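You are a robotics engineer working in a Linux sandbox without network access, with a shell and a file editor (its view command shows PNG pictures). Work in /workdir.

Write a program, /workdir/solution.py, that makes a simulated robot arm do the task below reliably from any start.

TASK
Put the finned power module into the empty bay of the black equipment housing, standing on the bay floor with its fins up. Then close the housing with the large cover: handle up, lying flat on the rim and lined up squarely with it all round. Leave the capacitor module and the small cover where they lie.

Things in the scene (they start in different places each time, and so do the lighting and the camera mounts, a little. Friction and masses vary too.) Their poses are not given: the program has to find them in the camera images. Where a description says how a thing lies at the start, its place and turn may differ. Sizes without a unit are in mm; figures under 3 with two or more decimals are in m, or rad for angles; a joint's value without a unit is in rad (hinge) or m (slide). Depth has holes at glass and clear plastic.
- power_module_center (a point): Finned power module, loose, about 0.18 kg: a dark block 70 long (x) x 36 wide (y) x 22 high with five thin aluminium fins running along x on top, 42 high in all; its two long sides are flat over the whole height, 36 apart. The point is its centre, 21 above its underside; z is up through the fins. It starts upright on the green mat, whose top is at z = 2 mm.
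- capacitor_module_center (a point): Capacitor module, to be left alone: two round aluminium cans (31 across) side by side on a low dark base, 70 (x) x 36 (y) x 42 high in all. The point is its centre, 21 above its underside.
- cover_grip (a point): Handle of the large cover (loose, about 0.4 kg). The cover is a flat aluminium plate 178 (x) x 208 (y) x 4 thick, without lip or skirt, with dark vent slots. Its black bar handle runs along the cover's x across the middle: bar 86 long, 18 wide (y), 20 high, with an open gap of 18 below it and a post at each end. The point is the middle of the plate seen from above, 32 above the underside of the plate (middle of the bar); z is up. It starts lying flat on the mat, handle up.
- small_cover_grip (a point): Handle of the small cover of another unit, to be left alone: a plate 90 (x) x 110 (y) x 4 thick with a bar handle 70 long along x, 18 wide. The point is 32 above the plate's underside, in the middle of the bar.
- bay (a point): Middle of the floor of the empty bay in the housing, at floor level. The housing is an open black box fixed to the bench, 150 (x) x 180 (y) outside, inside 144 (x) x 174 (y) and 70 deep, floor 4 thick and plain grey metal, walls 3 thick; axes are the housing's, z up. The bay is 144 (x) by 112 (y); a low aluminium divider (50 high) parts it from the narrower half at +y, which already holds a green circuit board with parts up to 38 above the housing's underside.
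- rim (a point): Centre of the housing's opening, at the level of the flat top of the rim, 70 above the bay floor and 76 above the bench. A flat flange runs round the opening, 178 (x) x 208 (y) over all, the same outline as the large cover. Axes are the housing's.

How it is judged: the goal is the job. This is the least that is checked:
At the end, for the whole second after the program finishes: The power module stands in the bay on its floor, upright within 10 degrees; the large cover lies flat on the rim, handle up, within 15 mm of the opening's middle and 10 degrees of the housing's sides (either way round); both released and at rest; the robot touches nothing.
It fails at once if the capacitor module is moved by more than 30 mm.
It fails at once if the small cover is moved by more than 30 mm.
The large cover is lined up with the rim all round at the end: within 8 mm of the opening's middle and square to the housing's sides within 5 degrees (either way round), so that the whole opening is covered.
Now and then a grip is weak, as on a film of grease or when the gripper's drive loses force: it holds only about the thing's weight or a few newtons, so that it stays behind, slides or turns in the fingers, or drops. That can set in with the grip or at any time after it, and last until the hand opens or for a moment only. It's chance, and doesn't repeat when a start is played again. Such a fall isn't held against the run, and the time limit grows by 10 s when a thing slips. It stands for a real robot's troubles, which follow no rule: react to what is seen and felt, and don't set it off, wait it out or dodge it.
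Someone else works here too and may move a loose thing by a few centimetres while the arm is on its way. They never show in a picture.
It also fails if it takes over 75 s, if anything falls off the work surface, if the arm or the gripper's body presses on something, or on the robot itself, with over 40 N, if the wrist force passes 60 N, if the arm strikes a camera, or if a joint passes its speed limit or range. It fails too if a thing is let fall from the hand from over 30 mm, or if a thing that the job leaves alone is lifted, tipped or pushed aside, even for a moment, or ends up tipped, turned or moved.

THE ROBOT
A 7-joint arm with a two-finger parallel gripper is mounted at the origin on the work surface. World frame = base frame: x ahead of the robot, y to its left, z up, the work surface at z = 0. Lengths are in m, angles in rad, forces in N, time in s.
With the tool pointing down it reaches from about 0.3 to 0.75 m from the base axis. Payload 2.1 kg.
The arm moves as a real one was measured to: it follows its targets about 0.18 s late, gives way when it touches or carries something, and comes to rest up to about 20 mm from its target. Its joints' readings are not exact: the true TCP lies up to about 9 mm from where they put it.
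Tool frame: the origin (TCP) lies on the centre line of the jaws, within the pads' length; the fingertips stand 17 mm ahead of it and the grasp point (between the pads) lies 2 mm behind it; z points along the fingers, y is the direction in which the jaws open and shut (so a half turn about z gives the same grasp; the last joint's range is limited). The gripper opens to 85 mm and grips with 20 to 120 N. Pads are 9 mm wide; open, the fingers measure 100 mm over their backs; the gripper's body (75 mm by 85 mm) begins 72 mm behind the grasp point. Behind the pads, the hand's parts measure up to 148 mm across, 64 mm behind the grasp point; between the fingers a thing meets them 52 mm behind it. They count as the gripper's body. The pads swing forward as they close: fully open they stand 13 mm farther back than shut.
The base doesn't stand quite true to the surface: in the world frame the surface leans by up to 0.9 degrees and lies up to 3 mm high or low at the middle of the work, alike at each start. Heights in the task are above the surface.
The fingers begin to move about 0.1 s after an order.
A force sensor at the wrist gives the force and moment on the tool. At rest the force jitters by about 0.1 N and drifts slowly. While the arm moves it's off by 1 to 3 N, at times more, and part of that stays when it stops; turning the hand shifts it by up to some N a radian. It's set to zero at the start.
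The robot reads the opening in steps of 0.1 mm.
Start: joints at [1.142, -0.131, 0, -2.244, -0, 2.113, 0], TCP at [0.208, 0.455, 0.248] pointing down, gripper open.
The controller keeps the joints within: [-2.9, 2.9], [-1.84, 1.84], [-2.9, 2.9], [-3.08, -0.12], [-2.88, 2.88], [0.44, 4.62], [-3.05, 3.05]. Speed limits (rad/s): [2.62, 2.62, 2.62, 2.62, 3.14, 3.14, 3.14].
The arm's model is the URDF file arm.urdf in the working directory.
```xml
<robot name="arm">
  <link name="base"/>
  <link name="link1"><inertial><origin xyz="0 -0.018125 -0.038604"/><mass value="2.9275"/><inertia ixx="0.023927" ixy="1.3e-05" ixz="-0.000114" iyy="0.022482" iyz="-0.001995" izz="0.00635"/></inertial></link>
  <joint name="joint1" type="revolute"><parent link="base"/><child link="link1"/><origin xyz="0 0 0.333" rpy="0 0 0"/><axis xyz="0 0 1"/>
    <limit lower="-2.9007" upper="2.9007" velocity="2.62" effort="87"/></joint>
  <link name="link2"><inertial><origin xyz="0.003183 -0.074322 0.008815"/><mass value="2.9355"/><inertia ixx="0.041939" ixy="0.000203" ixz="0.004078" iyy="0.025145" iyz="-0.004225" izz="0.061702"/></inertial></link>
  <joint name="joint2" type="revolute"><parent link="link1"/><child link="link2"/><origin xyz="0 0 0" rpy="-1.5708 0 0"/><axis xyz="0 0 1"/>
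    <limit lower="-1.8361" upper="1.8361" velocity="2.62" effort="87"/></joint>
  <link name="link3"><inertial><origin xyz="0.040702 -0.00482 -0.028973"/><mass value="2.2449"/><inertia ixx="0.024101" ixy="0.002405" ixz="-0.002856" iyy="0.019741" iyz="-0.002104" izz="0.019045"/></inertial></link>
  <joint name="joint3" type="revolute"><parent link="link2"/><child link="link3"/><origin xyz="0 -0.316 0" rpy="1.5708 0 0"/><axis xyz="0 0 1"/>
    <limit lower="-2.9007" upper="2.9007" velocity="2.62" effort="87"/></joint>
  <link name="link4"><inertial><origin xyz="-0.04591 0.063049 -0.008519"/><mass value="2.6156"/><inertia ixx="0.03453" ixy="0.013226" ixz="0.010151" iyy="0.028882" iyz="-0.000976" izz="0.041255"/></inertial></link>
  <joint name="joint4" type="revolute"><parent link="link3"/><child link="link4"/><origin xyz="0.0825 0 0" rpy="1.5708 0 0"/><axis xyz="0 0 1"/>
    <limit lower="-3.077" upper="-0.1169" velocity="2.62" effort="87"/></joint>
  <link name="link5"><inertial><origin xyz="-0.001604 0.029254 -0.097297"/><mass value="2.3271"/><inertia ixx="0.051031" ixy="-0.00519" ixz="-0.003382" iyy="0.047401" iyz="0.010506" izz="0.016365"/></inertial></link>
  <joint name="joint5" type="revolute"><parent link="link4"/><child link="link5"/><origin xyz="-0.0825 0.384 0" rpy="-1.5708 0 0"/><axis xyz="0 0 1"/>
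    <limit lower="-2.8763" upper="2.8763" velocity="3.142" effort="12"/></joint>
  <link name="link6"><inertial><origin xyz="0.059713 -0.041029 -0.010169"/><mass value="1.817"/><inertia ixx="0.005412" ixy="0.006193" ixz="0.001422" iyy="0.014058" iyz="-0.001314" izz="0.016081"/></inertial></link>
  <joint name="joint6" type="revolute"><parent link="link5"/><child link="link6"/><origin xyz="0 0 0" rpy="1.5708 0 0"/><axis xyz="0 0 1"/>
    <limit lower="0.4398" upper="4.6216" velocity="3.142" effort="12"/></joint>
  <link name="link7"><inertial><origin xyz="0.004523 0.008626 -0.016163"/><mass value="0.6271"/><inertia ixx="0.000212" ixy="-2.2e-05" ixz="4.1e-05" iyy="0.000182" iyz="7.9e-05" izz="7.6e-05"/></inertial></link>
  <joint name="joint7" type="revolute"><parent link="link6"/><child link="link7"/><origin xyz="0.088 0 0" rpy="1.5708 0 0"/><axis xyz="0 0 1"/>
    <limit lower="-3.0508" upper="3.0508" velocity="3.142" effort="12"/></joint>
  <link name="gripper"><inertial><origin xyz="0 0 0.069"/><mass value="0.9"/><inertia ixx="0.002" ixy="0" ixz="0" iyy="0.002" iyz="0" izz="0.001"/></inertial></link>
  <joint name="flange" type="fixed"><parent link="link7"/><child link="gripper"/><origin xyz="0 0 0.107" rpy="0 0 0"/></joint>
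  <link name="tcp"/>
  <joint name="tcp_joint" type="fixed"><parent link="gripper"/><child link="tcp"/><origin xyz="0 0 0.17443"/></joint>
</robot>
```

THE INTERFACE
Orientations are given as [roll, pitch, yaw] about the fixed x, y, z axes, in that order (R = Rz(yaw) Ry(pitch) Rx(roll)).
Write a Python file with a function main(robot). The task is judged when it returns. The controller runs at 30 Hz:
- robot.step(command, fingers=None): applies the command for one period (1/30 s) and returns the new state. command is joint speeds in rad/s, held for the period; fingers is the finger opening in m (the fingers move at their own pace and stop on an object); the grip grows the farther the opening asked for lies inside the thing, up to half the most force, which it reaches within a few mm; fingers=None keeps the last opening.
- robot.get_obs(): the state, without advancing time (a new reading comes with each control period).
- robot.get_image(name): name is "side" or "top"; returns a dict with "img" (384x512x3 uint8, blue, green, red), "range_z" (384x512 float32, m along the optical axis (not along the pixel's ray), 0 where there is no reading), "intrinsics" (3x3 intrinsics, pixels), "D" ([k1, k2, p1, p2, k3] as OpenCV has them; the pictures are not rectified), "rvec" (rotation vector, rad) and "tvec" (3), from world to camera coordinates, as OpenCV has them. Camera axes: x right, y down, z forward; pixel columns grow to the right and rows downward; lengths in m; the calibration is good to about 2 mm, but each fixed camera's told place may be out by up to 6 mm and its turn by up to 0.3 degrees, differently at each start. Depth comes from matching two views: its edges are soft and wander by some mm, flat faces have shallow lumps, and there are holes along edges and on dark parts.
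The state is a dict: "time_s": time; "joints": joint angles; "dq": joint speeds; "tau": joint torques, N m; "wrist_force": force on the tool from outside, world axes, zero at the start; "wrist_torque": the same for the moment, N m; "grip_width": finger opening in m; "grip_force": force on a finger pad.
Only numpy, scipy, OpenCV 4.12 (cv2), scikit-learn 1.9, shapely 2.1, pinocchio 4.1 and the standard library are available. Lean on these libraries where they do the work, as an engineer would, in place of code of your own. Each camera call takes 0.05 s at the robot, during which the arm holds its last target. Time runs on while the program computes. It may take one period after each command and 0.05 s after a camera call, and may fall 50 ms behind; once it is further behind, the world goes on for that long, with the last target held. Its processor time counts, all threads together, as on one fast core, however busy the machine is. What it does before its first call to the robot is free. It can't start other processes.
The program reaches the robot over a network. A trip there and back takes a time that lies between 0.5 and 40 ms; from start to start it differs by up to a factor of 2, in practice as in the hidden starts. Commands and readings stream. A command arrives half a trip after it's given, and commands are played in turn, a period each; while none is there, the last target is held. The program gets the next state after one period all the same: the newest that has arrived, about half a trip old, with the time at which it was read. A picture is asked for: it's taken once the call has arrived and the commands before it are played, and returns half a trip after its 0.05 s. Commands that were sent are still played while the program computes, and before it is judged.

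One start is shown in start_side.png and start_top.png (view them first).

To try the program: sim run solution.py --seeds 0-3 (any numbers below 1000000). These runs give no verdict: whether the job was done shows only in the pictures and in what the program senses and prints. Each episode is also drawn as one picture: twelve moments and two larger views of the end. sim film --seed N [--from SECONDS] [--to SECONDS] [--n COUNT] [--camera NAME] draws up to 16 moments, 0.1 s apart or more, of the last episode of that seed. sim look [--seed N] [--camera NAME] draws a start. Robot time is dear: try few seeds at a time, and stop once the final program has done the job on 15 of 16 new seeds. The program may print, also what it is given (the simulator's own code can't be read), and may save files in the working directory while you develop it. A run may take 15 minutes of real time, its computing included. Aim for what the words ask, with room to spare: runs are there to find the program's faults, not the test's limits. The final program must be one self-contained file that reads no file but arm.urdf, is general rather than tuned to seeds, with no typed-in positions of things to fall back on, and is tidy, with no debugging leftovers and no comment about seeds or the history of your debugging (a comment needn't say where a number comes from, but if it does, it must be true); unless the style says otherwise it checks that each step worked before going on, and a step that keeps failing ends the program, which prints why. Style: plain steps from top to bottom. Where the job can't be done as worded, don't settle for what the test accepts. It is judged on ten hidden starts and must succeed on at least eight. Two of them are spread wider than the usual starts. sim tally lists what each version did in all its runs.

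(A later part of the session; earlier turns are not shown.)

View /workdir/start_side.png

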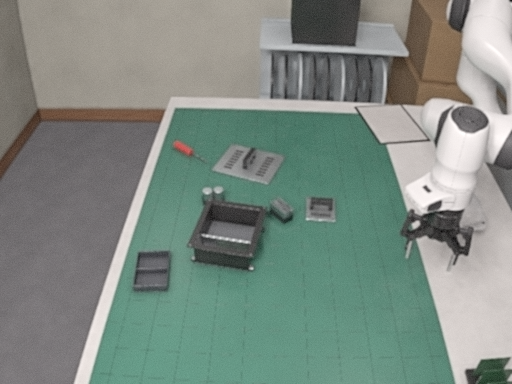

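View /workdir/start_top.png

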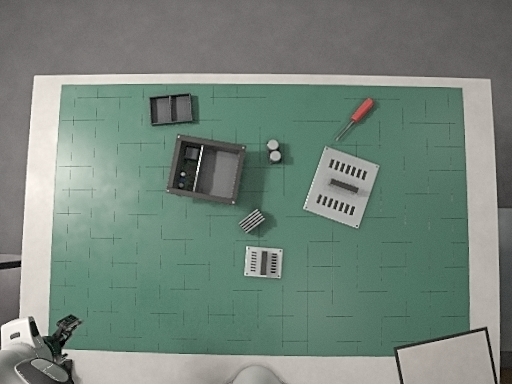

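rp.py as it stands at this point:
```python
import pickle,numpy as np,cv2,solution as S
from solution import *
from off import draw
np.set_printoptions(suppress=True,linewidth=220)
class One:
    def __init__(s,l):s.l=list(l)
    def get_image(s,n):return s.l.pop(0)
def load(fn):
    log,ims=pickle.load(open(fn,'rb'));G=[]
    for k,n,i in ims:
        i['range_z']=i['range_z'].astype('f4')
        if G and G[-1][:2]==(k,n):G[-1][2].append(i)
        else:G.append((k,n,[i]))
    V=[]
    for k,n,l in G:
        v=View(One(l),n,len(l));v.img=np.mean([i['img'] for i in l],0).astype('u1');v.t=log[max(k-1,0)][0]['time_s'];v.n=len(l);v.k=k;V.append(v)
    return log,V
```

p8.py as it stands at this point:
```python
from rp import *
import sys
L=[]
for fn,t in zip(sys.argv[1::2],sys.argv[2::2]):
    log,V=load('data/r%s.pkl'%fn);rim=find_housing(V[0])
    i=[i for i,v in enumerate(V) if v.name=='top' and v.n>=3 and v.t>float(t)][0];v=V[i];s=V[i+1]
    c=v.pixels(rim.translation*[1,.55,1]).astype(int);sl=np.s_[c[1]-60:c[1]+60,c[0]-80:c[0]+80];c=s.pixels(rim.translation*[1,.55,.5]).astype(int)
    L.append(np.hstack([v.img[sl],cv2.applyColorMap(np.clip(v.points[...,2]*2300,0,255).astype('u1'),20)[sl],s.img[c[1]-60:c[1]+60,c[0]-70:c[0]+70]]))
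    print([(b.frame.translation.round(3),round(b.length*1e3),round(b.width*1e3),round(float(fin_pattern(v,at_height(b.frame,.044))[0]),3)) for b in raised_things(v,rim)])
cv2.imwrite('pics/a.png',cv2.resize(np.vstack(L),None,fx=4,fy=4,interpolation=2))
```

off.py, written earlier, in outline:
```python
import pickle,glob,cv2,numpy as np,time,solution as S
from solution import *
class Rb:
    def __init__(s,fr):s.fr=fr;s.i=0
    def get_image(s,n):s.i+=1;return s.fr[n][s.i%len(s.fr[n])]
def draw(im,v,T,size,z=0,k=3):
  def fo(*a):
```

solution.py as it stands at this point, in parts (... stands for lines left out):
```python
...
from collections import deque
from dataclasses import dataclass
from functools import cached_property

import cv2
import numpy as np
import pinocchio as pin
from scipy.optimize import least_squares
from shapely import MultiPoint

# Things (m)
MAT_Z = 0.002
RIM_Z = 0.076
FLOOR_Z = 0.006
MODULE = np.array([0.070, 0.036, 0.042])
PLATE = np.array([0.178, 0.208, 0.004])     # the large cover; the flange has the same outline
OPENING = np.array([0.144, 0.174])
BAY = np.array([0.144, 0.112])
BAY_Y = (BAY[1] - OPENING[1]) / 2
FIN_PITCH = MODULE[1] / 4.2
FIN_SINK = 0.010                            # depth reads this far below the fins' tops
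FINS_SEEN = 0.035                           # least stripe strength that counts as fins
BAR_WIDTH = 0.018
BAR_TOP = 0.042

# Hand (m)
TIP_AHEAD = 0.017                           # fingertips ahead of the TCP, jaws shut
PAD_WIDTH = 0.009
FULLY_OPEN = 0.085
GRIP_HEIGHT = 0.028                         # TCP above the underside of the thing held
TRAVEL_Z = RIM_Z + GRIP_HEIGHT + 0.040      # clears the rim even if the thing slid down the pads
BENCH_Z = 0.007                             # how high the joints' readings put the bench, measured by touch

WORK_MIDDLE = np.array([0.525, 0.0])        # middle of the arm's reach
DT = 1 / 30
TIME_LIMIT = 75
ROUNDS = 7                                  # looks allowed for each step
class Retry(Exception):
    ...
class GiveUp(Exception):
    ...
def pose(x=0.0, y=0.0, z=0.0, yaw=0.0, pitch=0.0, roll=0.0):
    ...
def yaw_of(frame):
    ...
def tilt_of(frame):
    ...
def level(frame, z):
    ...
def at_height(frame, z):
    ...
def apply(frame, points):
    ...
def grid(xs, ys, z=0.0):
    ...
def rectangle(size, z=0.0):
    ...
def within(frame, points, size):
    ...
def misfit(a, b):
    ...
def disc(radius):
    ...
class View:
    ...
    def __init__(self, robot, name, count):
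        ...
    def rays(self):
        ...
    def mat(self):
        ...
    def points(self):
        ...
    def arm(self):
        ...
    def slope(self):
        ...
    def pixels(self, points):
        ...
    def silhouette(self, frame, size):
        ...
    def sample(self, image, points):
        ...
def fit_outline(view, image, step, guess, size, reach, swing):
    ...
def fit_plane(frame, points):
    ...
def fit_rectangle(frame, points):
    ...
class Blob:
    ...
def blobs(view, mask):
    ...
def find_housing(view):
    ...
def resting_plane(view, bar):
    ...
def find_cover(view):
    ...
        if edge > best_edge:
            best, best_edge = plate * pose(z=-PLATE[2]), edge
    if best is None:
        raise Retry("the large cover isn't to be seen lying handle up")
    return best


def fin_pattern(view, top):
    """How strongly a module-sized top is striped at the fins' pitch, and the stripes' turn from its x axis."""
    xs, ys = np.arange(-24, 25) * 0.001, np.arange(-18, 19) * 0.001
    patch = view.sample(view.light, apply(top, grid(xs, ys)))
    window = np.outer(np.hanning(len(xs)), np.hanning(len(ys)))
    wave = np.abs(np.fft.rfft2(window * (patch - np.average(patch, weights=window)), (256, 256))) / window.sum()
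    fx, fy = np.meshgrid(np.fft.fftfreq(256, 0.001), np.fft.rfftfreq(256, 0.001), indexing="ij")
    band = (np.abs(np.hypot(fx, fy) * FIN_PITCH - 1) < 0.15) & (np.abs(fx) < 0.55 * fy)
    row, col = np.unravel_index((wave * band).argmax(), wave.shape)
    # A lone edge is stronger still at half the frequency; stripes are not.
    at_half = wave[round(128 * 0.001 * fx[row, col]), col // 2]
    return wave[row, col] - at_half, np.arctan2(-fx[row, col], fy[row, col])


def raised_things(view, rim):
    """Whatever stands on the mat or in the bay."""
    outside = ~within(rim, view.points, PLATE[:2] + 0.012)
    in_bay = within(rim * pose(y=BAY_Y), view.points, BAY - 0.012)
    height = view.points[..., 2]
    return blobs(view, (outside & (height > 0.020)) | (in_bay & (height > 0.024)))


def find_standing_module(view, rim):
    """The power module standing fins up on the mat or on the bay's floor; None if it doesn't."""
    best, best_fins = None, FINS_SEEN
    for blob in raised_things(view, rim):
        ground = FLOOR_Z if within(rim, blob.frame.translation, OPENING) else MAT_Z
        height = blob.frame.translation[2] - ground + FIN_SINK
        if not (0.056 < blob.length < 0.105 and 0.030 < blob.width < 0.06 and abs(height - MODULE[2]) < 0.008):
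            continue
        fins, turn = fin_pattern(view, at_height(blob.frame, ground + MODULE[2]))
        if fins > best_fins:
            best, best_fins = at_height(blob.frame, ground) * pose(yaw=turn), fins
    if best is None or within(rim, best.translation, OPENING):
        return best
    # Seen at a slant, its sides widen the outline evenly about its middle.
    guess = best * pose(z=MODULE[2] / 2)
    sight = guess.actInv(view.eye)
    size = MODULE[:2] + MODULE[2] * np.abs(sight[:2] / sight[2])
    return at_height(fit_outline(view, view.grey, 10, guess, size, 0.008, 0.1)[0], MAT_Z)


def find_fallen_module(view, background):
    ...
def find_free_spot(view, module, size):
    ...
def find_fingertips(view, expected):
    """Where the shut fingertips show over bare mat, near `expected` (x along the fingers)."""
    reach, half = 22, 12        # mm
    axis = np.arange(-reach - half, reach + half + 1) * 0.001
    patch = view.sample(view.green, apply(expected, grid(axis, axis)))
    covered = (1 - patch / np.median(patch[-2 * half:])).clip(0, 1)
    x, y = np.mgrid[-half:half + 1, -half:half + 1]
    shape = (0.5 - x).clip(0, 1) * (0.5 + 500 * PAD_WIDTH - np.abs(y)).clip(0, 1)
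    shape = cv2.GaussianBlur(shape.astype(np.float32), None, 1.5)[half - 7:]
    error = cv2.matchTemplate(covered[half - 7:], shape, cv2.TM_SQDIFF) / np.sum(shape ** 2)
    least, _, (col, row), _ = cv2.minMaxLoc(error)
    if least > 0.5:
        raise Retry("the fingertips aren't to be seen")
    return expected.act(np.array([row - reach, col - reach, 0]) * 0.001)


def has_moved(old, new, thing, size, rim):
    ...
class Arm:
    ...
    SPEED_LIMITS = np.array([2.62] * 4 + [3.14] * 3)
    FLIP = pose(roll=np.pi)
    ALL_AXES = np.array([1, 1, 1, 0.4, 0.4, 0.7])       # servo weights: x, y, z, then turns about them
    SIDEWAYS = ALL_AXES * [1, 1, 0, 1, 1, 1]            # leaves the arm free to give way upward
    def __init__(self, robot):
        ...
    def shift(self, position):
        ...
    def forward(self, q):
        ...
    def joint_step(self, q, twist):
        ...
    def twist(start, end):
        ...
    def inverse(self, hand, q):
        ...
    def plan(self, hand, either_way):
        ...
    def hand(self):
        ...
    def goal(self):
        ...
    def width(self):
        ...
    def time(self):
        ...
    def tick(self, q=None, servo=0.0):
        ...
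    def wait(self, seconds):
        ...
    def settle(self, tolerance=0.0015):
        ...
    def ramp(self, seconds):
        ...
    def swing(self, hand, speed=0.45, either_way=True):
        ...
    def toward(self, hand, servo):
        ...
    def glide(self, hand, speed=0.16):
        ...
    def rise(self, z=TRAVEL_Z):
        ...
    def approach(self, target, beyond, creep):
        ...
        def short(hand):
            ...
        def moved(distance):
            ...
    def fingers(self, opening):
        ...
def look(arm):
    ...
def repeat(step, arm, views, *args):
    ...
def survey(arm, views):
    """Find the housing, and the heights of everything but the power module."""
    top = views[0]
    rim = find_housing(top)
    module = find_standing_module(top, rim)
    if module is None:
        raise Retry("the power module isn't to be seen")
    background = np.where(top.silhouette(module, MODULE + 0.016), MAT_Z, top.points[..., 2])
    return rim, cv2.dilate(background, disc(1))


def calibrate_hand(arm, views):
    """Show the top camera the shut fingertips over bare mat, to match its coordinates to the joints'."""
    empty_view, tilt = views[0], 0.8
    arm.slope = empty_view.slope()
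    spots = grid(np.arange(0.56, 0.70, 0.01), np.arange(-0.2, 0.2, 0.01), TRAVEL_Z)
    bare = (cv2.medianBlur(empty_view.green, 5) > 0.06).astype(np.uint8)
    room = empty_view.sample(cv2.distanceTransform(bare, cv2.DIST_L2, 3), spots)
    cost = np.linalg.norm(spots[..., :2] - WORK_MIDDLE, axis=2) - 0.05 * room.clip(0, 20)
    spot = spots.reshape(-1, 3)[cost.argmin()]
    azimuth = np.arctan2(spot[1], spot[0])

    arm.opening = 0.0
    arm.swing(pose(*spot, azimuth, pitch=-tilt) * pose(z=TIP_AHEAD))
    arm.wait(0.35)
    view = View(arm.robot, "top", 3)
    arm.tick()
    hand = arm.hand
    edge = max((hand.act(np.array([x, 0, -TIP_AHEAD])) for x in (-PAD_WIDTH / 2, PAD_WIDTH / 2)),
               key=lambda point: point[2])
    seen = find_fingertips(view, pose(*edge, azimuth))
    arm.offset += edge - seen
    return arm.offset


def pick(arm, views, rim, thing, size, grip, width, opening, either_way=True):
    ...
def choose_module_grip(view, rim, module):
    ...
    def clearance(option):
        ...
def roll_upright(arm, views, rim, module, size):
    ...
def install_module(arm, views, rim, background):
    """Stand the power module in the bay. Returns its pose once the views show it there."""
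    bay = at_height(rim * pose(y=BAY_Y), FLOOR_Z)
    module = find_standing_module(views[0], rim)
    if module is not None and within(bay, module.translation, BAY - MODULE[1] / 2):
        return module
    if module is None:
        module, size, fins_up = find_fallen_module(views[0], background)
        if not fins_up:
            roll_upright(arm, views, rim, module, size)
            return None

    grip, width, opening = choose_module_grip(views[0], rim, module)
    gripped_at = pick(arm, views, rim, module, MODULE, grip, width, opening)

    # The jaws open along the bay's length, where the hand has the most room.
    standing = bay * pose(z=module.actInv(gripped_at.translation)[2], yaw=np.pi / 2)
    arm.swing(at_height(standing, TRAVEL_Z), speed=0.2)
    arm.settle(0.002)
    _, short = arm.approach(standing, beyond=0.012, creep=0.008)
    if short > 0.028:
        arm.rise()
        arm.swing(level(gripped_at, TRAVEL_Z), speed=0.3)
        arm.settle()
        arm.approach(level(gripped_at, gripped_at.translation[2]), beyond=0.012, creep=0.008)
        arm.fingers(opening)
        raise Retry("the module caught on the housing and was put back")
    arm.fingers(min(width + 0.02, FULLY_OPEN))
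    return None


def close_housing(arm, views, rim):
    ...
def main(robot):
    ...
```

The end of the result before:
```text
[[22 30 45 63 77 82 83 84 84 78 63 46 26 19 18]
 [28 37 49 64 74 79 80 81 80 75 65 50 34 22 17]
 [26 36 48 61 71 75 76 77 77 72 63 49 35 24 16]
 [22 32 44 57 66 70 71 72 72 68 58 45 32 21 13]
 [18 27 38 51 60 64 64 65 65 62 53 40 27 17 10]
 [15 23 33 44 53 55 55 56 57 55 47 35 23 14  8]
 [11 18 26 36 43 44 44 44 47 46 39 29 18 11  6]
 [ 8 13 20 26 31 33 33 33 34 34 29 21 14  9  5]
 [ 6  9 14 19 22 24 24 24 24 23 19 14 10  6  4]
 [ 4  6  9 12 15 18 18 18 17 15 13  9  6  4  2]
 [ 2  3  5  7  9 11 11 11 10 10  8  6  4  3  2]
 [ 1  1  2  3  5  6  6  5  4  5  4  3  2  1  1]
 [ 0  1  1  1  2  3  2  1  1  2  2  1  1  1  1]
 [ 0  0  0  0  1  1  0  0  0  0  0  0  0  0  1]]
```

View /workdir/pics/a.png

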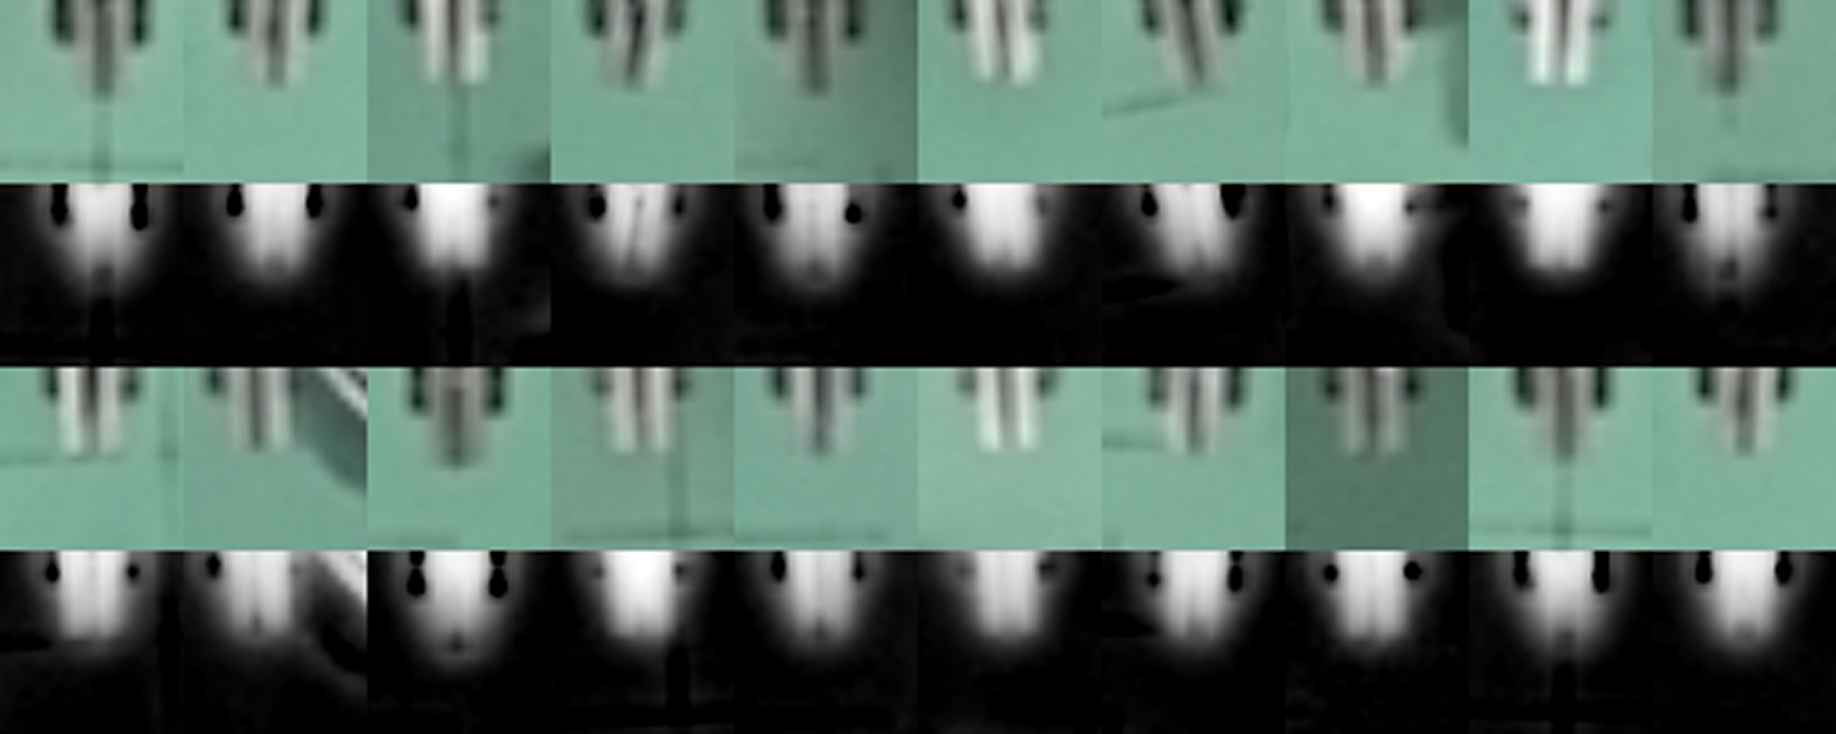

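```bash
cd /workdir; cp solution.py v2.py; python - <<'E'
s=open('solution.py').read()
i=s.index("    reach, half = 22");j=s.index("    least, _,")
s=s[:i]+'''    reach, half, blur = 22, 12, 4.5     # mm
    axis = np.arange(-reach - half, reach + half + 1) * 0.001
    patch = view.sample(view.grey, apply(expected, grid(axis, axis)))
    covered = (1 - patch / np.median(patch[-2 * half:])).clip(0, 1)
    x, y = np.mgrid[-half:half + 1, -half:half + 1]
    shape = (ndtr(-x / blur) * ndtr((1000 * FINGER_THICKNESS - np.abs(y)) / blur)).astype(np.float32)
    error = cv2.matchTemplate(covered, shape, cv2.TM_SQDIFF) / np.sum(shape ** 2)
'''+s[j:]
s=s.replace("least > 0.5","least > 0.3").replace("PAD_WIDTH = 0.009\n","PAD_WIDTH = 0.009\nFINGER_THICKNESS = 0.0075\n").replace("from shapely","from scipy.special import ndtr\nfrom shapely")
open('solution.py','w').write(s)
E
cat > p13.py <<'E'
from rp import *
import glob,v2
E=[];D=[];ml=cv2.minMaxLoc
def m2(a):r=ml(a);E.append(r[0]);return r
cv2.minMaxLoc=m2
for fn in sorted(glob.glob('data/r*')):
    try:log,V=load(fn)
    except Exception:continue
    class R:
        def get_obs(s):return log[0][0]
    a=Arm(R());a.slope=V[0].slope();v=V[2];h=a.forward(log[v.k][0]['joints']);e=h.act(np.array([.0045,0,-.017]));P=pose(*e,np.arctan2(e[1],e[0]))
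    D.append(P.actInv(find_fingertips(v,P))-P.actInv(v2.find_fingertips(v,P)))
print(np.sort(E[::2]).round(2));D=np.array(D)*1e3;print(D.mean(0),D.std(0),abs(D).max(0))
E
python p13.py
```

```text
[0.02 0.02 0.02 0.02 0.02 0.02 0.02 0.02 0.02 0.02 0.02 0.02 0.02 0.02 0.02 0.02 0.02 0.02 0.02 0.02 0.02 0.02 0.02 0.02 0.02 0.02 0.02 0.02 0.02 0.02 0.03 0.03 0.03 0.03 0.03 0.03 0.05]
[-2.02702703 -0.86486486  0.        ] [0.78796647 1.64665364 0.        ] [4. 4. 0.]
```

```bash
cd /workdir; python - <<'E'
s=open('solution.py').read()
i=s.index("    hand = arm.hand\n    edge = max");j=s.index("    return arm.offset")
s=s[:i]+'''    tips = arm.hand.act(np.array([0, 0, -TIP_AHEAD]))
    arm.offset += tips - find_fingertips(view, pose(*tips, azimuth))
'''+s[j:]
s=s.replace("PAD_WIDTH = 0.009\n","")
open('solution.py','w').write(s)
E
grep -n PAD_W solution.py; sim run solution.py --seeds 100-107
```

```text
seed 100: ran (31.66 s)
  peaks (forces smoothed over 0.04 s; joint_speed as a share of its limit): {'wrist_N': 6.4, 'joint_speed': 0.66}
  printed:
    Done: module 3 mm from the bay's middle, cover 1.9 mm and 0.7 degrees off the rim
seed 101: ran (33.13 s, 0.07 s of it while the program computed)
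  peaks (forces smoothed over 0.04 s; joint_speed as a share of its limit): {'wrist_N': 7.84, 'joint_speed': 0.65}
  printed:
    Done: module 5 mm from the bay's middle, cover 1.5 mm and 0.5 degrees off the rim
seed 102: ran (34.53 s, 0.05 s of it while the program computed)
  peaks (forces smoothed over 0.04 s; joint_speed as a share of its limit): {'wrist_N': 5.9, 'joint_speed': 0.63}; upsets: ['power_module was moved 26 mm at 1.4 s']
  printed:
    4 s, install_module: it was moved while the arm was on its way
    Done: module 13 mm from the bay's middle, cover 3.7 mm and 0.3 degrees off the rim
seed 103: ran (37.25 s)
  peaks (forces smoothed over 0.04 s; joint_speed as a share of its limit): {'wrist_N': 7.51, 'joint_speed': 0.65}; upsets: ['power_module was moved 18 mm at 1.5 s']
  printed:
    5 s, install_module: it was moved while the arm was on its way
    Done: module 3 mm from the bay's middle, cover 2.4 mm and 0.1 degrees off the rim
seed 104: ran (35.21 s)
  peaks (forces smoothed over 0.04 s; joint_speed as a share of its limit): {'wrist_N': 10.31, 'joint_speed': 0.66}
  printed:
    Done: module 5 mm from the bay's middle, cover 2.0 mm and 0.4 degrees off the rim
seed 105: ran (62.13 s)
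  peaks (forces smoothed over 0.04 s; joint_speed as a share of its limit): {'wrist_N': 21.75, 'joint_speed': 0.66}; upsets: ['power_module was moved 29 mm at 1.6 s']
  printed:
    5 s, install_module: it was moved while the arm was on its way
    25 s, install_module: the hand met something on its way down
    Done: module 3 mm from the bay's middle, cover 2.7 mm and 0.1 degrees off the rim
seed 106: ran (34.23 s)
  peaks (forces smoothed over 0.04 s; joint_speed as a share of its limit): {'wrist_N': 5.69, 'joint_speed': 0.66}
  printed:
    Done: module 2 mm from the bay's middle, cover 1.2 mm and 0.0 degrees off the rim
seed 107: ran (37.85 s)
  peaks (forces smoothed over 0.04 s; joint_speed as a share of its limit): {'wrist_N': 8.47, 'joint_speed': 0.65}
  printed:
    Done: module 8 mm from the bay's middle, cover 2.3 mm and 0.2 degrees off the rim
seed 100 drawn, picture: /workdir/pics/film_66_100.png
seed 101 drawn, picture: /workdir/pics/film_66_101.png
seed 102 drawn, picture: /workdir/pics/film_66_102.png
seed 103 drawn, picture: /workdir/pics/film_66_103.png
seed 104 drawn, picture: /workdir/pics/film_66_104.png
seed 105 drawn, picture: /workdir/pics/film_66_105.png
seed 106 drawn, picture: /workdir/pics/film_66_106.png
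seed 107 drawn, picture: /workdir/pics/film_66_107.png
8 run
```

```bash
cd /workdir; sim film --seed 105 --from 10 --to 46 --n 16; sed -i 's/^    spy(.calibrate_hand/    spy("find_fallen_module",lambda r,a:"%s tilt %.2f %s"%(r[0].translation.round(3),S["tilt_of"](r[0]),r[1:]))\n&/' dev.py; sim run dev.py --seeds 102,105
```

View /workdir/pics/film_66_105.png

```text
picture: /workdir/pics/part_1_105.png
seed 102: ran (37.52 s)
  peaks (forces smoothed over 0.04 s; joint_speed as a share of its limit): {'wrist_N': 6.49, 'joint_speed': 0.63}; upsets: ['power_module was moved 26 mm at 1.3 s']
  printed:
       calibrate_hand [-6.1 -6.9  7. ]
    4 s, install_module: it was moved while the arm was on its way
       appr t=10.1 False 0.1 xy [-0.5 -0.1]
       appr t=16.0 True -1.0 xy [0.1 0.4]
       install_module in bay [-0.5 -5.4]
       appr t=23.6 False -0.8 xy [-0.3  0. ]
       appr t=29.7 True -1.6 xy [3.7 2.4]
       fit_outline held [-2.7  1.7] edge 0.159
       appr t=33.0 True -1.6 xy [1.6 1.2]
       fit_outline held [-1.7 -1.7] edge 0.159
    Done: module 5 mm from the bay's middle, cover 2.0 mm and 0.1 degrees off the rim
    data/r244650.pkl
seed 105: ran (42.19 s)
  peaks (forces smoothed over 0.04 s; joint_speed as a share of its limit): {'wrist_N': 5.97, 'joint_speed': 0.66}; upsets: ['power_module was moved 29 mm at 1.6 s']
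  printed:
       calibrate_hand [ -8.3 -10.6   7. ]
    5 s, install_module: it was moved while the arm was on its way
       appr t=10.8 False -0.1 xy [-0.4 -0.4]
       appr t=17.2 True 0.6 xy [ 0.5 -0.5]
       install_module in bay [-0.6  4.6]
       appr t=25.2 False 0.0 xy [0.1 0.3]
       appr t=31.0 True 3.1 xy [ 3.4 -1.7]
       fit_outline held [-3.3  3.3] edge 0.030
       appr t=34.3 True 3.4 xy [ 0.7 -0.1]
       fit_outline held [-3.3  2.7] edge 0.042
       appr t=37.7 True 3.6 xy [ 1.2 -0.9]
       fit_outline held [ 1.7 -0.7] edge 0.047
    Done: module 5 mm from the bay's middle, cover 1.9 mm and 0.1 degrees off the rim
    data/r257342.pkl
seed 102 drawn, picture: /workdir/pics/film_68_102.png
seed 105 drawn, picture: /workdir/pics/film_68_105.png
2 run
```

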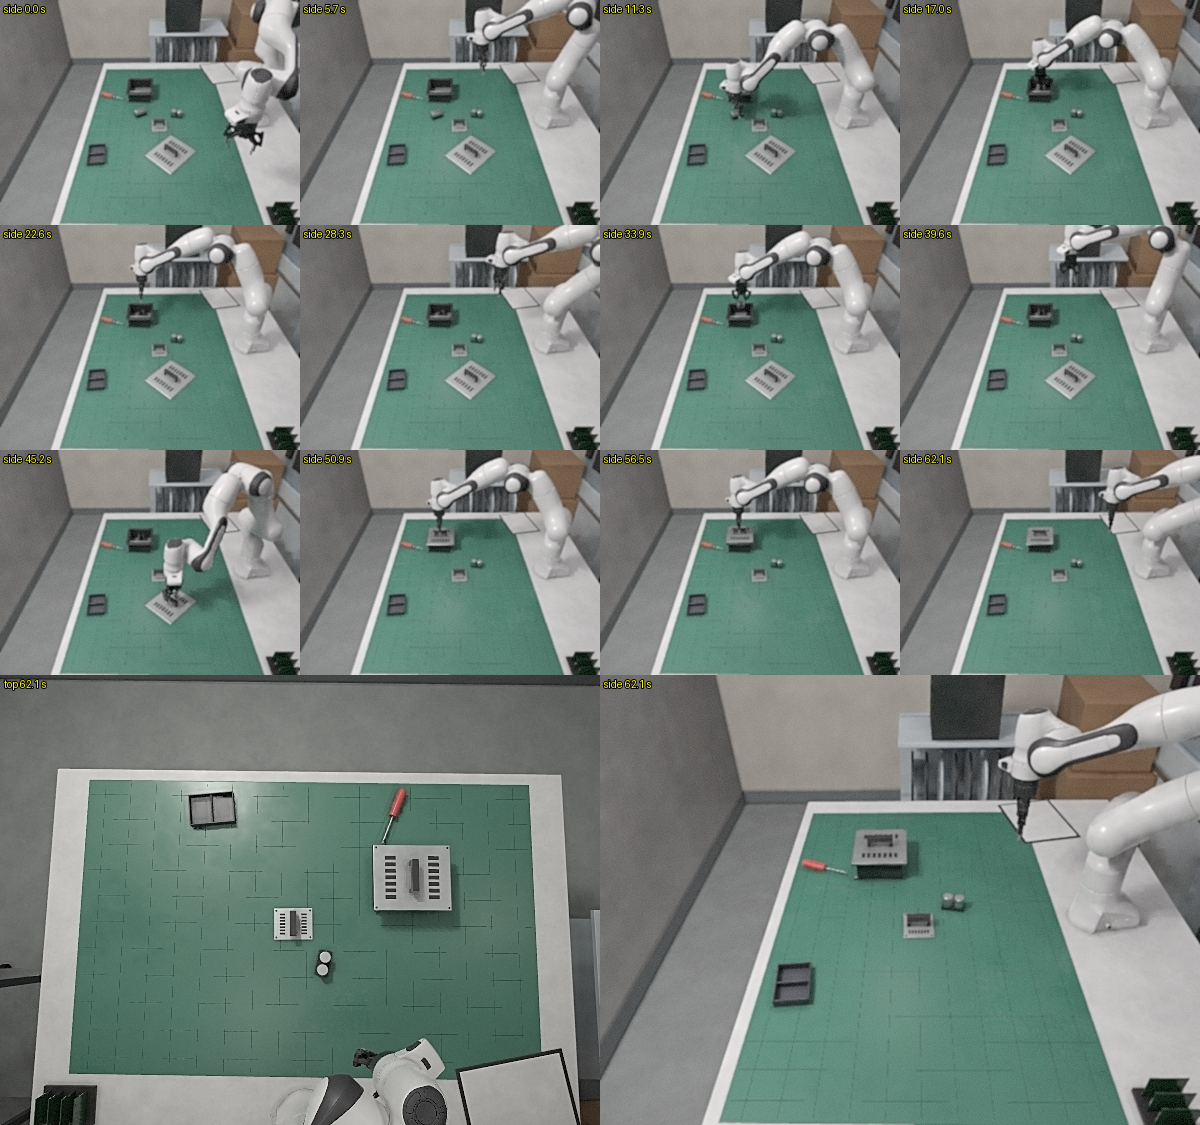

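```bash
cd /workdir; cat > p14.py <<'E'
from rp import *
import glob
for fn in sorted(glob.glob('data/r*')):
    try:log,V=load(fn)
    except Exception:continue
    rim=find_housing(V[0]);v=[v for v in V if v.name=='top' and v.n>=3 and v.t>9][0]
    for b in raised_things(v,rim):
        if within(rim,b.frame.translation,OPENING):print(fn[5:],rim.translation[:2].round(2),'%.0f'%np.degrees(yaw_of(rim)),'h%.0f l%.0f w%.0f'%((b.frame.translation[2]+.004)*1e3,b.length*1e3,b.width*1e3),np.round(fin_pattern(v,at_height(b.frame,.048)),3),np.round(fin_pattern(v,at_height(rim,.048)*pose(y=BAY_Y,yaw=np.pi/2)),3))
E
python p14.py; python p8.py 257342 18 244650 17 >/dev/null
```

View /workdir/pics/a.png

```text
r244650.pkl [0.59 0.35] -7 h40 l87 w53 [0.174 0.103] [ 0.152 -0.   ]
r257342.pkl [ 0.65 -0.27] 0 h44 l81 w43 [ 0.08 -0.  ] [ 0.106 -0.   ]
r7197502.pkl [0.56 0.35] 15 h44 l79 w43 [ 0.246 -0.   ] [ 0.247 -0.032]
r7205808.pkl [ 0.59 -0.29] -17 h43 l79 w42 [ 0.159 -0.   ] [ 0.158 -0.   ]
r7238381.pkl [0.59 0.33] -14 h40 l87 w37 [ 0.135 -0.033] [ 0.088 -0.032]
r7546032.pkl [ 0.49 -0.19] -7 h40 l71 w38 [0.23  0.032] [0.223 0.032]
r7549915.pkl [0.49 0.29] -15 h41 l83 w41 [0.195 0.064] [ 0.183 -0.032]
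r7557590.pkl [ 0.6  -0.28] 3 h42 l76 w37 [ 0.078 -0.032] [ 0.107 -0.033]
r7674002.pkl [0.57 0.29] 9 h43 l77 w40 [0.263 0.096] [ 0.248 -0.032]
r7695859.pkl [0.6  0.28] 9 h41 l72 w41 [ 0.113 -0.   ] [ 0.116 -0.   ]
r7719376.pkl [ 0.64 -0.21] -9 h45 l74 w43 [ 0.096 -0.   ] [ 0.097 -0.   ]
r7747862.pkl [ 0.67 -0.19] -12 h47 l81 w45 [ 0.091 -0.032] [ 0.092 -0.032]
r8124190.pkl [ 0.59 -0.35] -11 h41 l86 w40 [0.108 0.032] [ 0.13  -0.032]
r8135055.pkl [0.56 0.25] -8 h41 l73 w38 [ 0.109 -0.   ] [ 0.107 -0.032]
r8136438.pkl [ 0.5  -0.33] -16 h45 l76 w44 [ 0.322 -0.   ] [ 0.311 -0.   ]
r8168881.pkl [0.52 0.31] 12 h40 l76 w39 [0.194 0.032] [ 0.178 -0.   ]
r8262991.pkl [ 0.61 -0.24] -5 h44 l75 w46 [0.159 0.064] [ 0.154 -0.032]
r8264504.pkl [ 0.51 -0.31] -16 h45 l72 w45 [ 0.323 -0.033] [ 0.323 -0.   ]
r8267642.pkl [0.59 0.27] -6 h42 l86 w42 [ 0.163 -0.032] [ 0.116 -0.032]
r8319514.pkl [ 0.45 -0.32] -14 h40 l73 w35 [ 0.363 -0.   ] [0.365 0.032]
r8496876.pkl [0.56 0.35] 15 h45 l89 w44 [ 0.247 -0.   ] [ 0.254 -0.   ]
r8501820.pkl [ 0.59 -0.29] -17 h43 l76 w42 [ 0.11  -0.032] [ 0.109 -0.032]
r8602694.pkl [ 0.49 -0.19] -7 h40 l70 w39 [0.246 0.032] [ 0.242 -0.032]
r8605760.pkl [0.49 0.29] -15 h40 l73 w41 [0.205 0.032] [ 0.208 -0.   ]
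r8748685.pkl [ 0.59 -0.29] -17 h43 l76 w42 [ 0.11  -0.032] [ 0.109 -0.032]
r8749306.pkl [0.56 0.35] 15 h45 l87 w44 [ 0.217 -0.032] [ 0.237 -0.   ]
r8857007.pkl [0.49 0.29] -15 h77 l57 w53 [0.022 0.067] [-0.004  0.165]
r9178218.pkl [ 0.64 -0.21] -9 h52 l74 w39 [-0.003 -0.077] [-0.005  0.115]
r9186353.pkl [0.49 0.29] -15 h47 l78 w51 [-0.145 -0.   ] [-0.002  0.446]
r9265408.pkl [ 0.54 -0.24] -4 h53 l75 w39 [-0.008 -0.077] [-0.001 -0.405]
r9389237.pkl [0.56 0.35] 15 h45 l87 w44 [ 0.216 -0.032] [ 0.235 -0.   ]
r9441685.pkl [0.59 0.33] -14 h40 l71 w39 [ 0.126 -0.067] [ 0.13  -0.033]
r9675359.pkl [0.49 0.29] -15 h77 l56 w54 [0.018 0.034] [-0.003  0.165]
r9706114.pkl [ 0.64 -0.21] -9 h52 l74 w39 [-0.003 -0.077] [-0.005  0.115]
r9858565.pkl [0.49 0.29] -15 h41 l77 w44 [ 0.205 -0.   ] [ 0.177 -0.   ]
r9865610.pkl [0.56 0.35] 15 h45 l91 w45 [0.242 0.032] [ 0.275 -0.   ]
r9874401.pkl [ 0.49 -0.19] -7 h39 l74 w39 [ 0.225 -0.032] [ 0.233 -0.   ]
```

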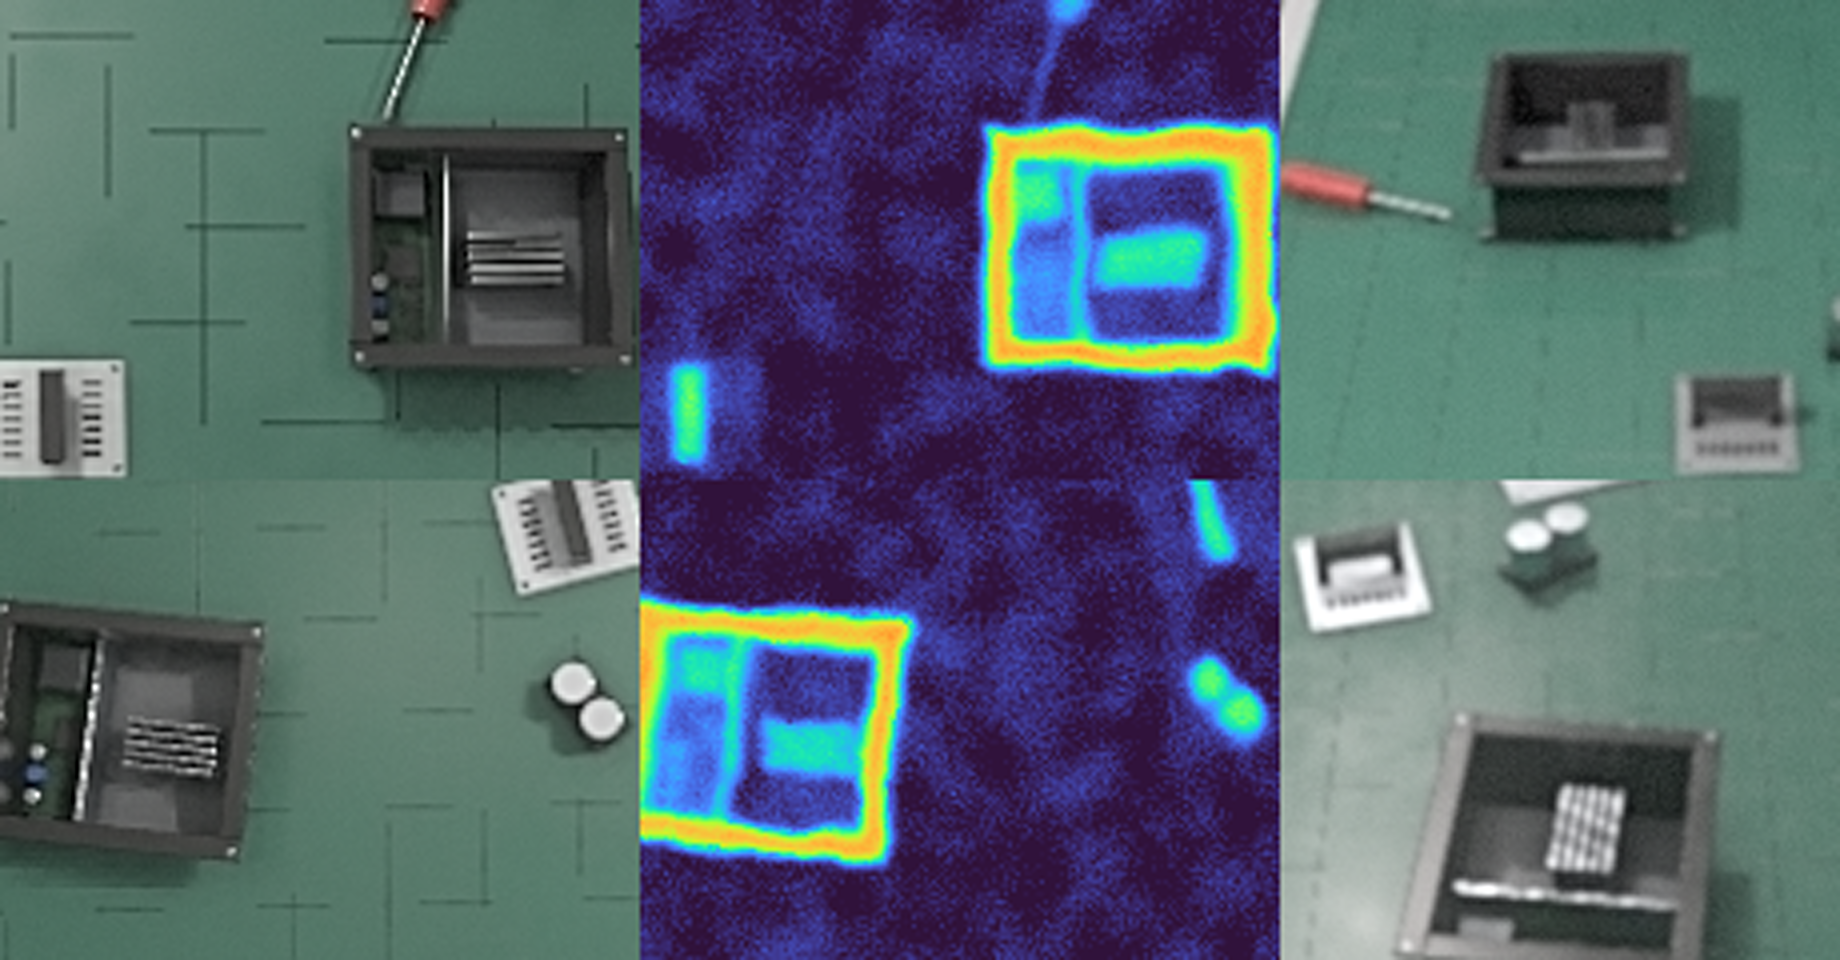

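```bash
cd /workdir; cp solution.py v3.py; python - <<'E'
s=open('solution.py').read()
i=s.index("def fin_pattern");j=s.index("def find_standing_module")
s=s[:i]+'''def fin_pattern(view, top):
    """How much a module-sized top shows thin bright lines along it, and their turn from its x axis."""
    xs, ys = np.arange(-24, 25) * 0.001, np.arange(-24, 25) * 0.001
    patch = view.sample(view.light, apply(top, grid(xs, ys)))
    lines = cv2.morphologyEx(patch, cv2.MORPH_TOPHAT, np.ones((1, 9), np.uint8))
    window = np.outer(np.hanning(len(xs)), np.hanning(len(ys)))
    wave = np.abs(np.fft.rfft2(window * lines, (256, 256)))
    fx, fy = np.meshgrid(np.fft.fftfreq(256, 0.001), np.fft.rfftfreq(256, 0.001), indexing="ij")
    peak = (wave * (np.abs(np.hypot(fx, fy) * FIN_PITCH - 1) < 0.15) * (np.abs(fx) < 0.55 * fy)).argmax()
    return lines[:, np.abs(ys) < 0.0145].mean(), np.arctan2(-fx.flat[peak], fy.flat[peak])


def raised_things(view, rim):
    """Whatever stands on the mat or in the bay."""
    height = view.points[..., 2]
    outside = ~within(rim, view.points, PLATE[:2] + 0.012) & (height > 0.020)
    in_bay = within(rim * pose(y=BAY_Y), view.points, BAY - 0.012) & (height > 0.024)
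    in_bay = cv2.morphologyEx(in_bay.astype(np.uint8), cv2.MORPH_OPEN, disc(3)) > 0     # without the walls' soft edges
    return blobs(view, outside | in_bay)


'''+s[j:]
open('solution.py','w').write(s)
E
cat > p15.py <<'E'
from rp import *
import glob,v3
from off import fs,Rb
pos=[];neg=[];dt=[]
def go(v,rim,bad):
    r=[]
    for b in raised_things(v,rim):
        inb=bool(within(rim,b.frame.translation,OPENING));T=at_height(b.frame,.048 if inb else .044);f,t=fin_pattern(v,T);f0,t0=v3.fin_pattern(v,T)
        row=[f,f0,b.length*1e3,b.width*1e3,(b.frame.translation[2]+.01-(.006 if inb else .002))*1e3,inb]
        if f0>.05:pos.append(row);dt.append(t-t0)
        else:neg.append(row)
for fn in fs:
    v=View(Rb(pickle.load(open(fn,'rb'))),'top',3);go(v,find_housing(v),None)
for fn in sorted(glob.glob('data/r*')):
    try:log,V=load(fn)
    except Exception:continue
    rim=find_housing(V[0]);go(V[0],rim,None)
    v=[v for v in V if v.name=='top' and v.n>=3 and v.t>9][0];go(v,rim,0)
pos=np.array(sorted(pos));neg=np.array(sorted(neg));print(pos[:8].round(3),pos.min(0),pos.max(0),np.abs(dt).max());print(neg[-8:].round(3));print(neg[neg[:,5]>0].round(3));print(neg[neg[:,4]<50][-6:].round(3))
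E
python p15.py
```

```text
[[ 0.113  0.074 69.449 39.888 43.253  0.   ]
 [ 0.12   0.073 69.756 42.108 42.856  0.   ]
 [ 0.12   0.073 69.756 42.108 42.856  0.   ]
 [ 0.121  0.073 69.698 42.149 42.783  0.   ]
 [ 0.169  0.092 80.972 43.433 47.428  1.   ]
 [ 0.18   0.106 69.805 41.01  44.318  0.   ]
 [ 0.192  0.118 72.332 43.683 42.879  0.   ]
 [ 0.197  0.125 75.953 41.132 41.61   0.   ]] [ 0.11290329  0.07282995 65.36111981 33.52572769 39.25105442  0.        ] [ 0.75194925  0.36625568 81.69650286 46.05665803 47.42766519  1.        ] 0.3320187559034502
[[ 0.031 -0.055 76.71  21.602 47.969  0.   ]
 [ 0.032 -0.072 69.169 27.921 49.059  0.   ]
 [ 0.034 -0.028 64.755 34.552 49.972  0.   ]
 [ 0.038 -0.057 69.931 27.159 48.376  0.   ]
 [ 0.041 -0.064 71.65  25.334 48.347  0.   ]
 [ 0.049 -0.078 65.289 34.215 49.56   0.   ]
 [ 0.093  0.018 55.708 54.111 77.409  1.   ]
 [ 0.096  0.022 56.595 53.256 77.491  1.   ]]
[[ 0.004 -0.003 73.637 38.855 51.66   1.   ]
 [ 0.004 -0.003 73.637 38.855 51.66   1.   ]
 [ 0.006 -0.004 71.686 39.613 52.535  1.   ]
 [ 0.01  -0.142 76.542 50.591 47.187  1.   ]
 [ 0.093  0.018 55.708 54.111 77.409  1.   ]
 [ 0.096  0.022 56.595 53.256 77.491  1.   ]]
[[ 0.031 -0.055 76.71  21.602 47.969  0.   ]
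 [ 0.032 -0.072 69.169 27.921 49.059  0.   ]
 [ 0.034 -0.028 64.755 34.552 49.972  0.   ]
 [ 0.038 -0.057 69.931 27.159 48.376  0.   ]
 [ 0.041 -0.064 71.65  25.334 48.347  0.   ]
 [ 0.049 -0.078 65.289 34.215 49.56   0.   ]]
```

```bash
cd /workdir; python - <<'E'
s=open('solution.py').read()
def sub(a,b):
    global s
    assert a in s,a
    s=s.replace(a,b)
sub("xs, ys = np.arange(-24, 25) * 0.001, np.arange(-24, 25) * 0.001","xs, ys = np.arange(-24, 25) * 0.001, np.arange(-20, 21) * 0.001")
sub("window * lines,","window * (patch - patch.mean()),")
sub("FINS_SEEN = 0.035                           # least stripe strength that counts as fins","FINS_SEEN = 0.065                           # least strength of bright lines that counts as fins")
sub("def find_standing_module(view, rim):","def find_standing_module(view, rim, background):")
sub('''    for blob in raised_things(view, rim):
        ground =''','''    for blob in raised_things(view, rim):
        if np.median(blob.points[:, 2] - view.sample(background, blob.points[None])) < 0.012:
            continue
        ground =''')
sub("find_standing_module(top, rim)","find_standing_module(top, rim, background=np.zeros_like(top.depth))")
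sub("find_standing_module(views[0], rim)","find_standing_module(views[0], rim, background)")
sub('''        if not (0.056 < blob.length < 0.105 and 0.030 < blob.width < 0.06 and abs(height - MODULE[2]) < 0.008):
            continue''','''        if not (0.056 < blob.length < 0.10 and 0.028 < blob.width < 0.06 and -0.008 < height - MODULE[2] < 0.010):
            continue''')
open('solution.py','w').write(s)
E
python p15.py | head -9; cat > p16.py <<'E'
from rp import *
import glob,v3
from off import fs,Rb
D=[]
for fn in fs:
    v=View(Rb(pickle.load(open(fn,'rb'))),'top',3);rim,bg=survey(None,[v]);D.append(misfit(find_standing_module(v,rim,bg),v3.find_standing_module(v,rim)))
for fn in sorted(glob.glob('data/r*')):
    try:log,V=load(fn)
    except Exception:continue
    rim,bg=survey(None,V);D.append(misfit(find_standing_module(V[0],rim,bg),v3.find_standing_module(V[0],rim)));o=''
    for v in V:
        if v.name=='top' and v.n>=3 and v.t>4:
            if tilt_of(c:=find_cover(v))>0 or c.translation[2]>.01:break
            m=find_standing_module(v,rim,bg);m0=v3.find_standing_module(v,rim)
            o+=('B' if within(rim,m.translation,OPENING) else 'M') if m is not None else 'f%d'%find_fallen_module(v,bg)[2]
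            if (m is None)!=(m0 is None):o+='!'
    print(fn[6:-4],o,end='; ')
print(np.max(D,0))
E
python p16.py
```

```text
[[ 0.113  0.074 69.449 39.888 43.253  0.   ]
 [ 0.12   0.073 69.756 42.108 42.856  0.   ]
 [ 0.12   0.073 69.756 42.108 42.856  0.   ]
 [ 0.121  0.073 69.698 42.149 42.783  0.   ]
 [ 0.165  0.092 80.972 43.433 47.428  1.   ]
 [ 0.178  0.106 69.805 41.01  44.318  0.   ]
 [ 0.19   0.118 72.332 43.683 42.879  0.   ]
 [ 0.196  0.125 75.953 41.132 41.61   0.   ]] [ 0.11290329  0.07282995 65.36111981 33.52572769 39.25105442  0.        ] [ 0.75178099  0.36625568 81.69650286 46.05665803 47.42766519  1.        ] 0.04180073187285105
[[ 0.031 -0.055 76.71  21.602 47.969  0.   ]
244650 MB; 257342 MB; 7197502 B; 7205808 B; 7238381 MB; 7546032 B; 7549915 B; 7557590 MB; 7674002 B; 7695859 MB; 7719376 B; 7747862 B; 8124190 B; 8135055 MB; 8136438 B; 8168881 B; 8262991 B; 8264504 B; 8267642 MB; 8319514 MB; 8496876 B; 8501820 B; 8602694 B; 8605760 B; 8748685 BB; 8749306 B; 8812228 f1f1f1f1f1f1f1; 8857007 f0f0f0f0f0; 9178218 f0; 9186353 f0; 9209022 f1B; 9265408 f0f0f0f0f0f0f0; 9389237 BB; 9441685 MBBB; 9675359 f0MB; 9706114 f0f0MB; 9858565 BB; 9865610 BB; 9874401 B; [0.         0.00214132]
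```

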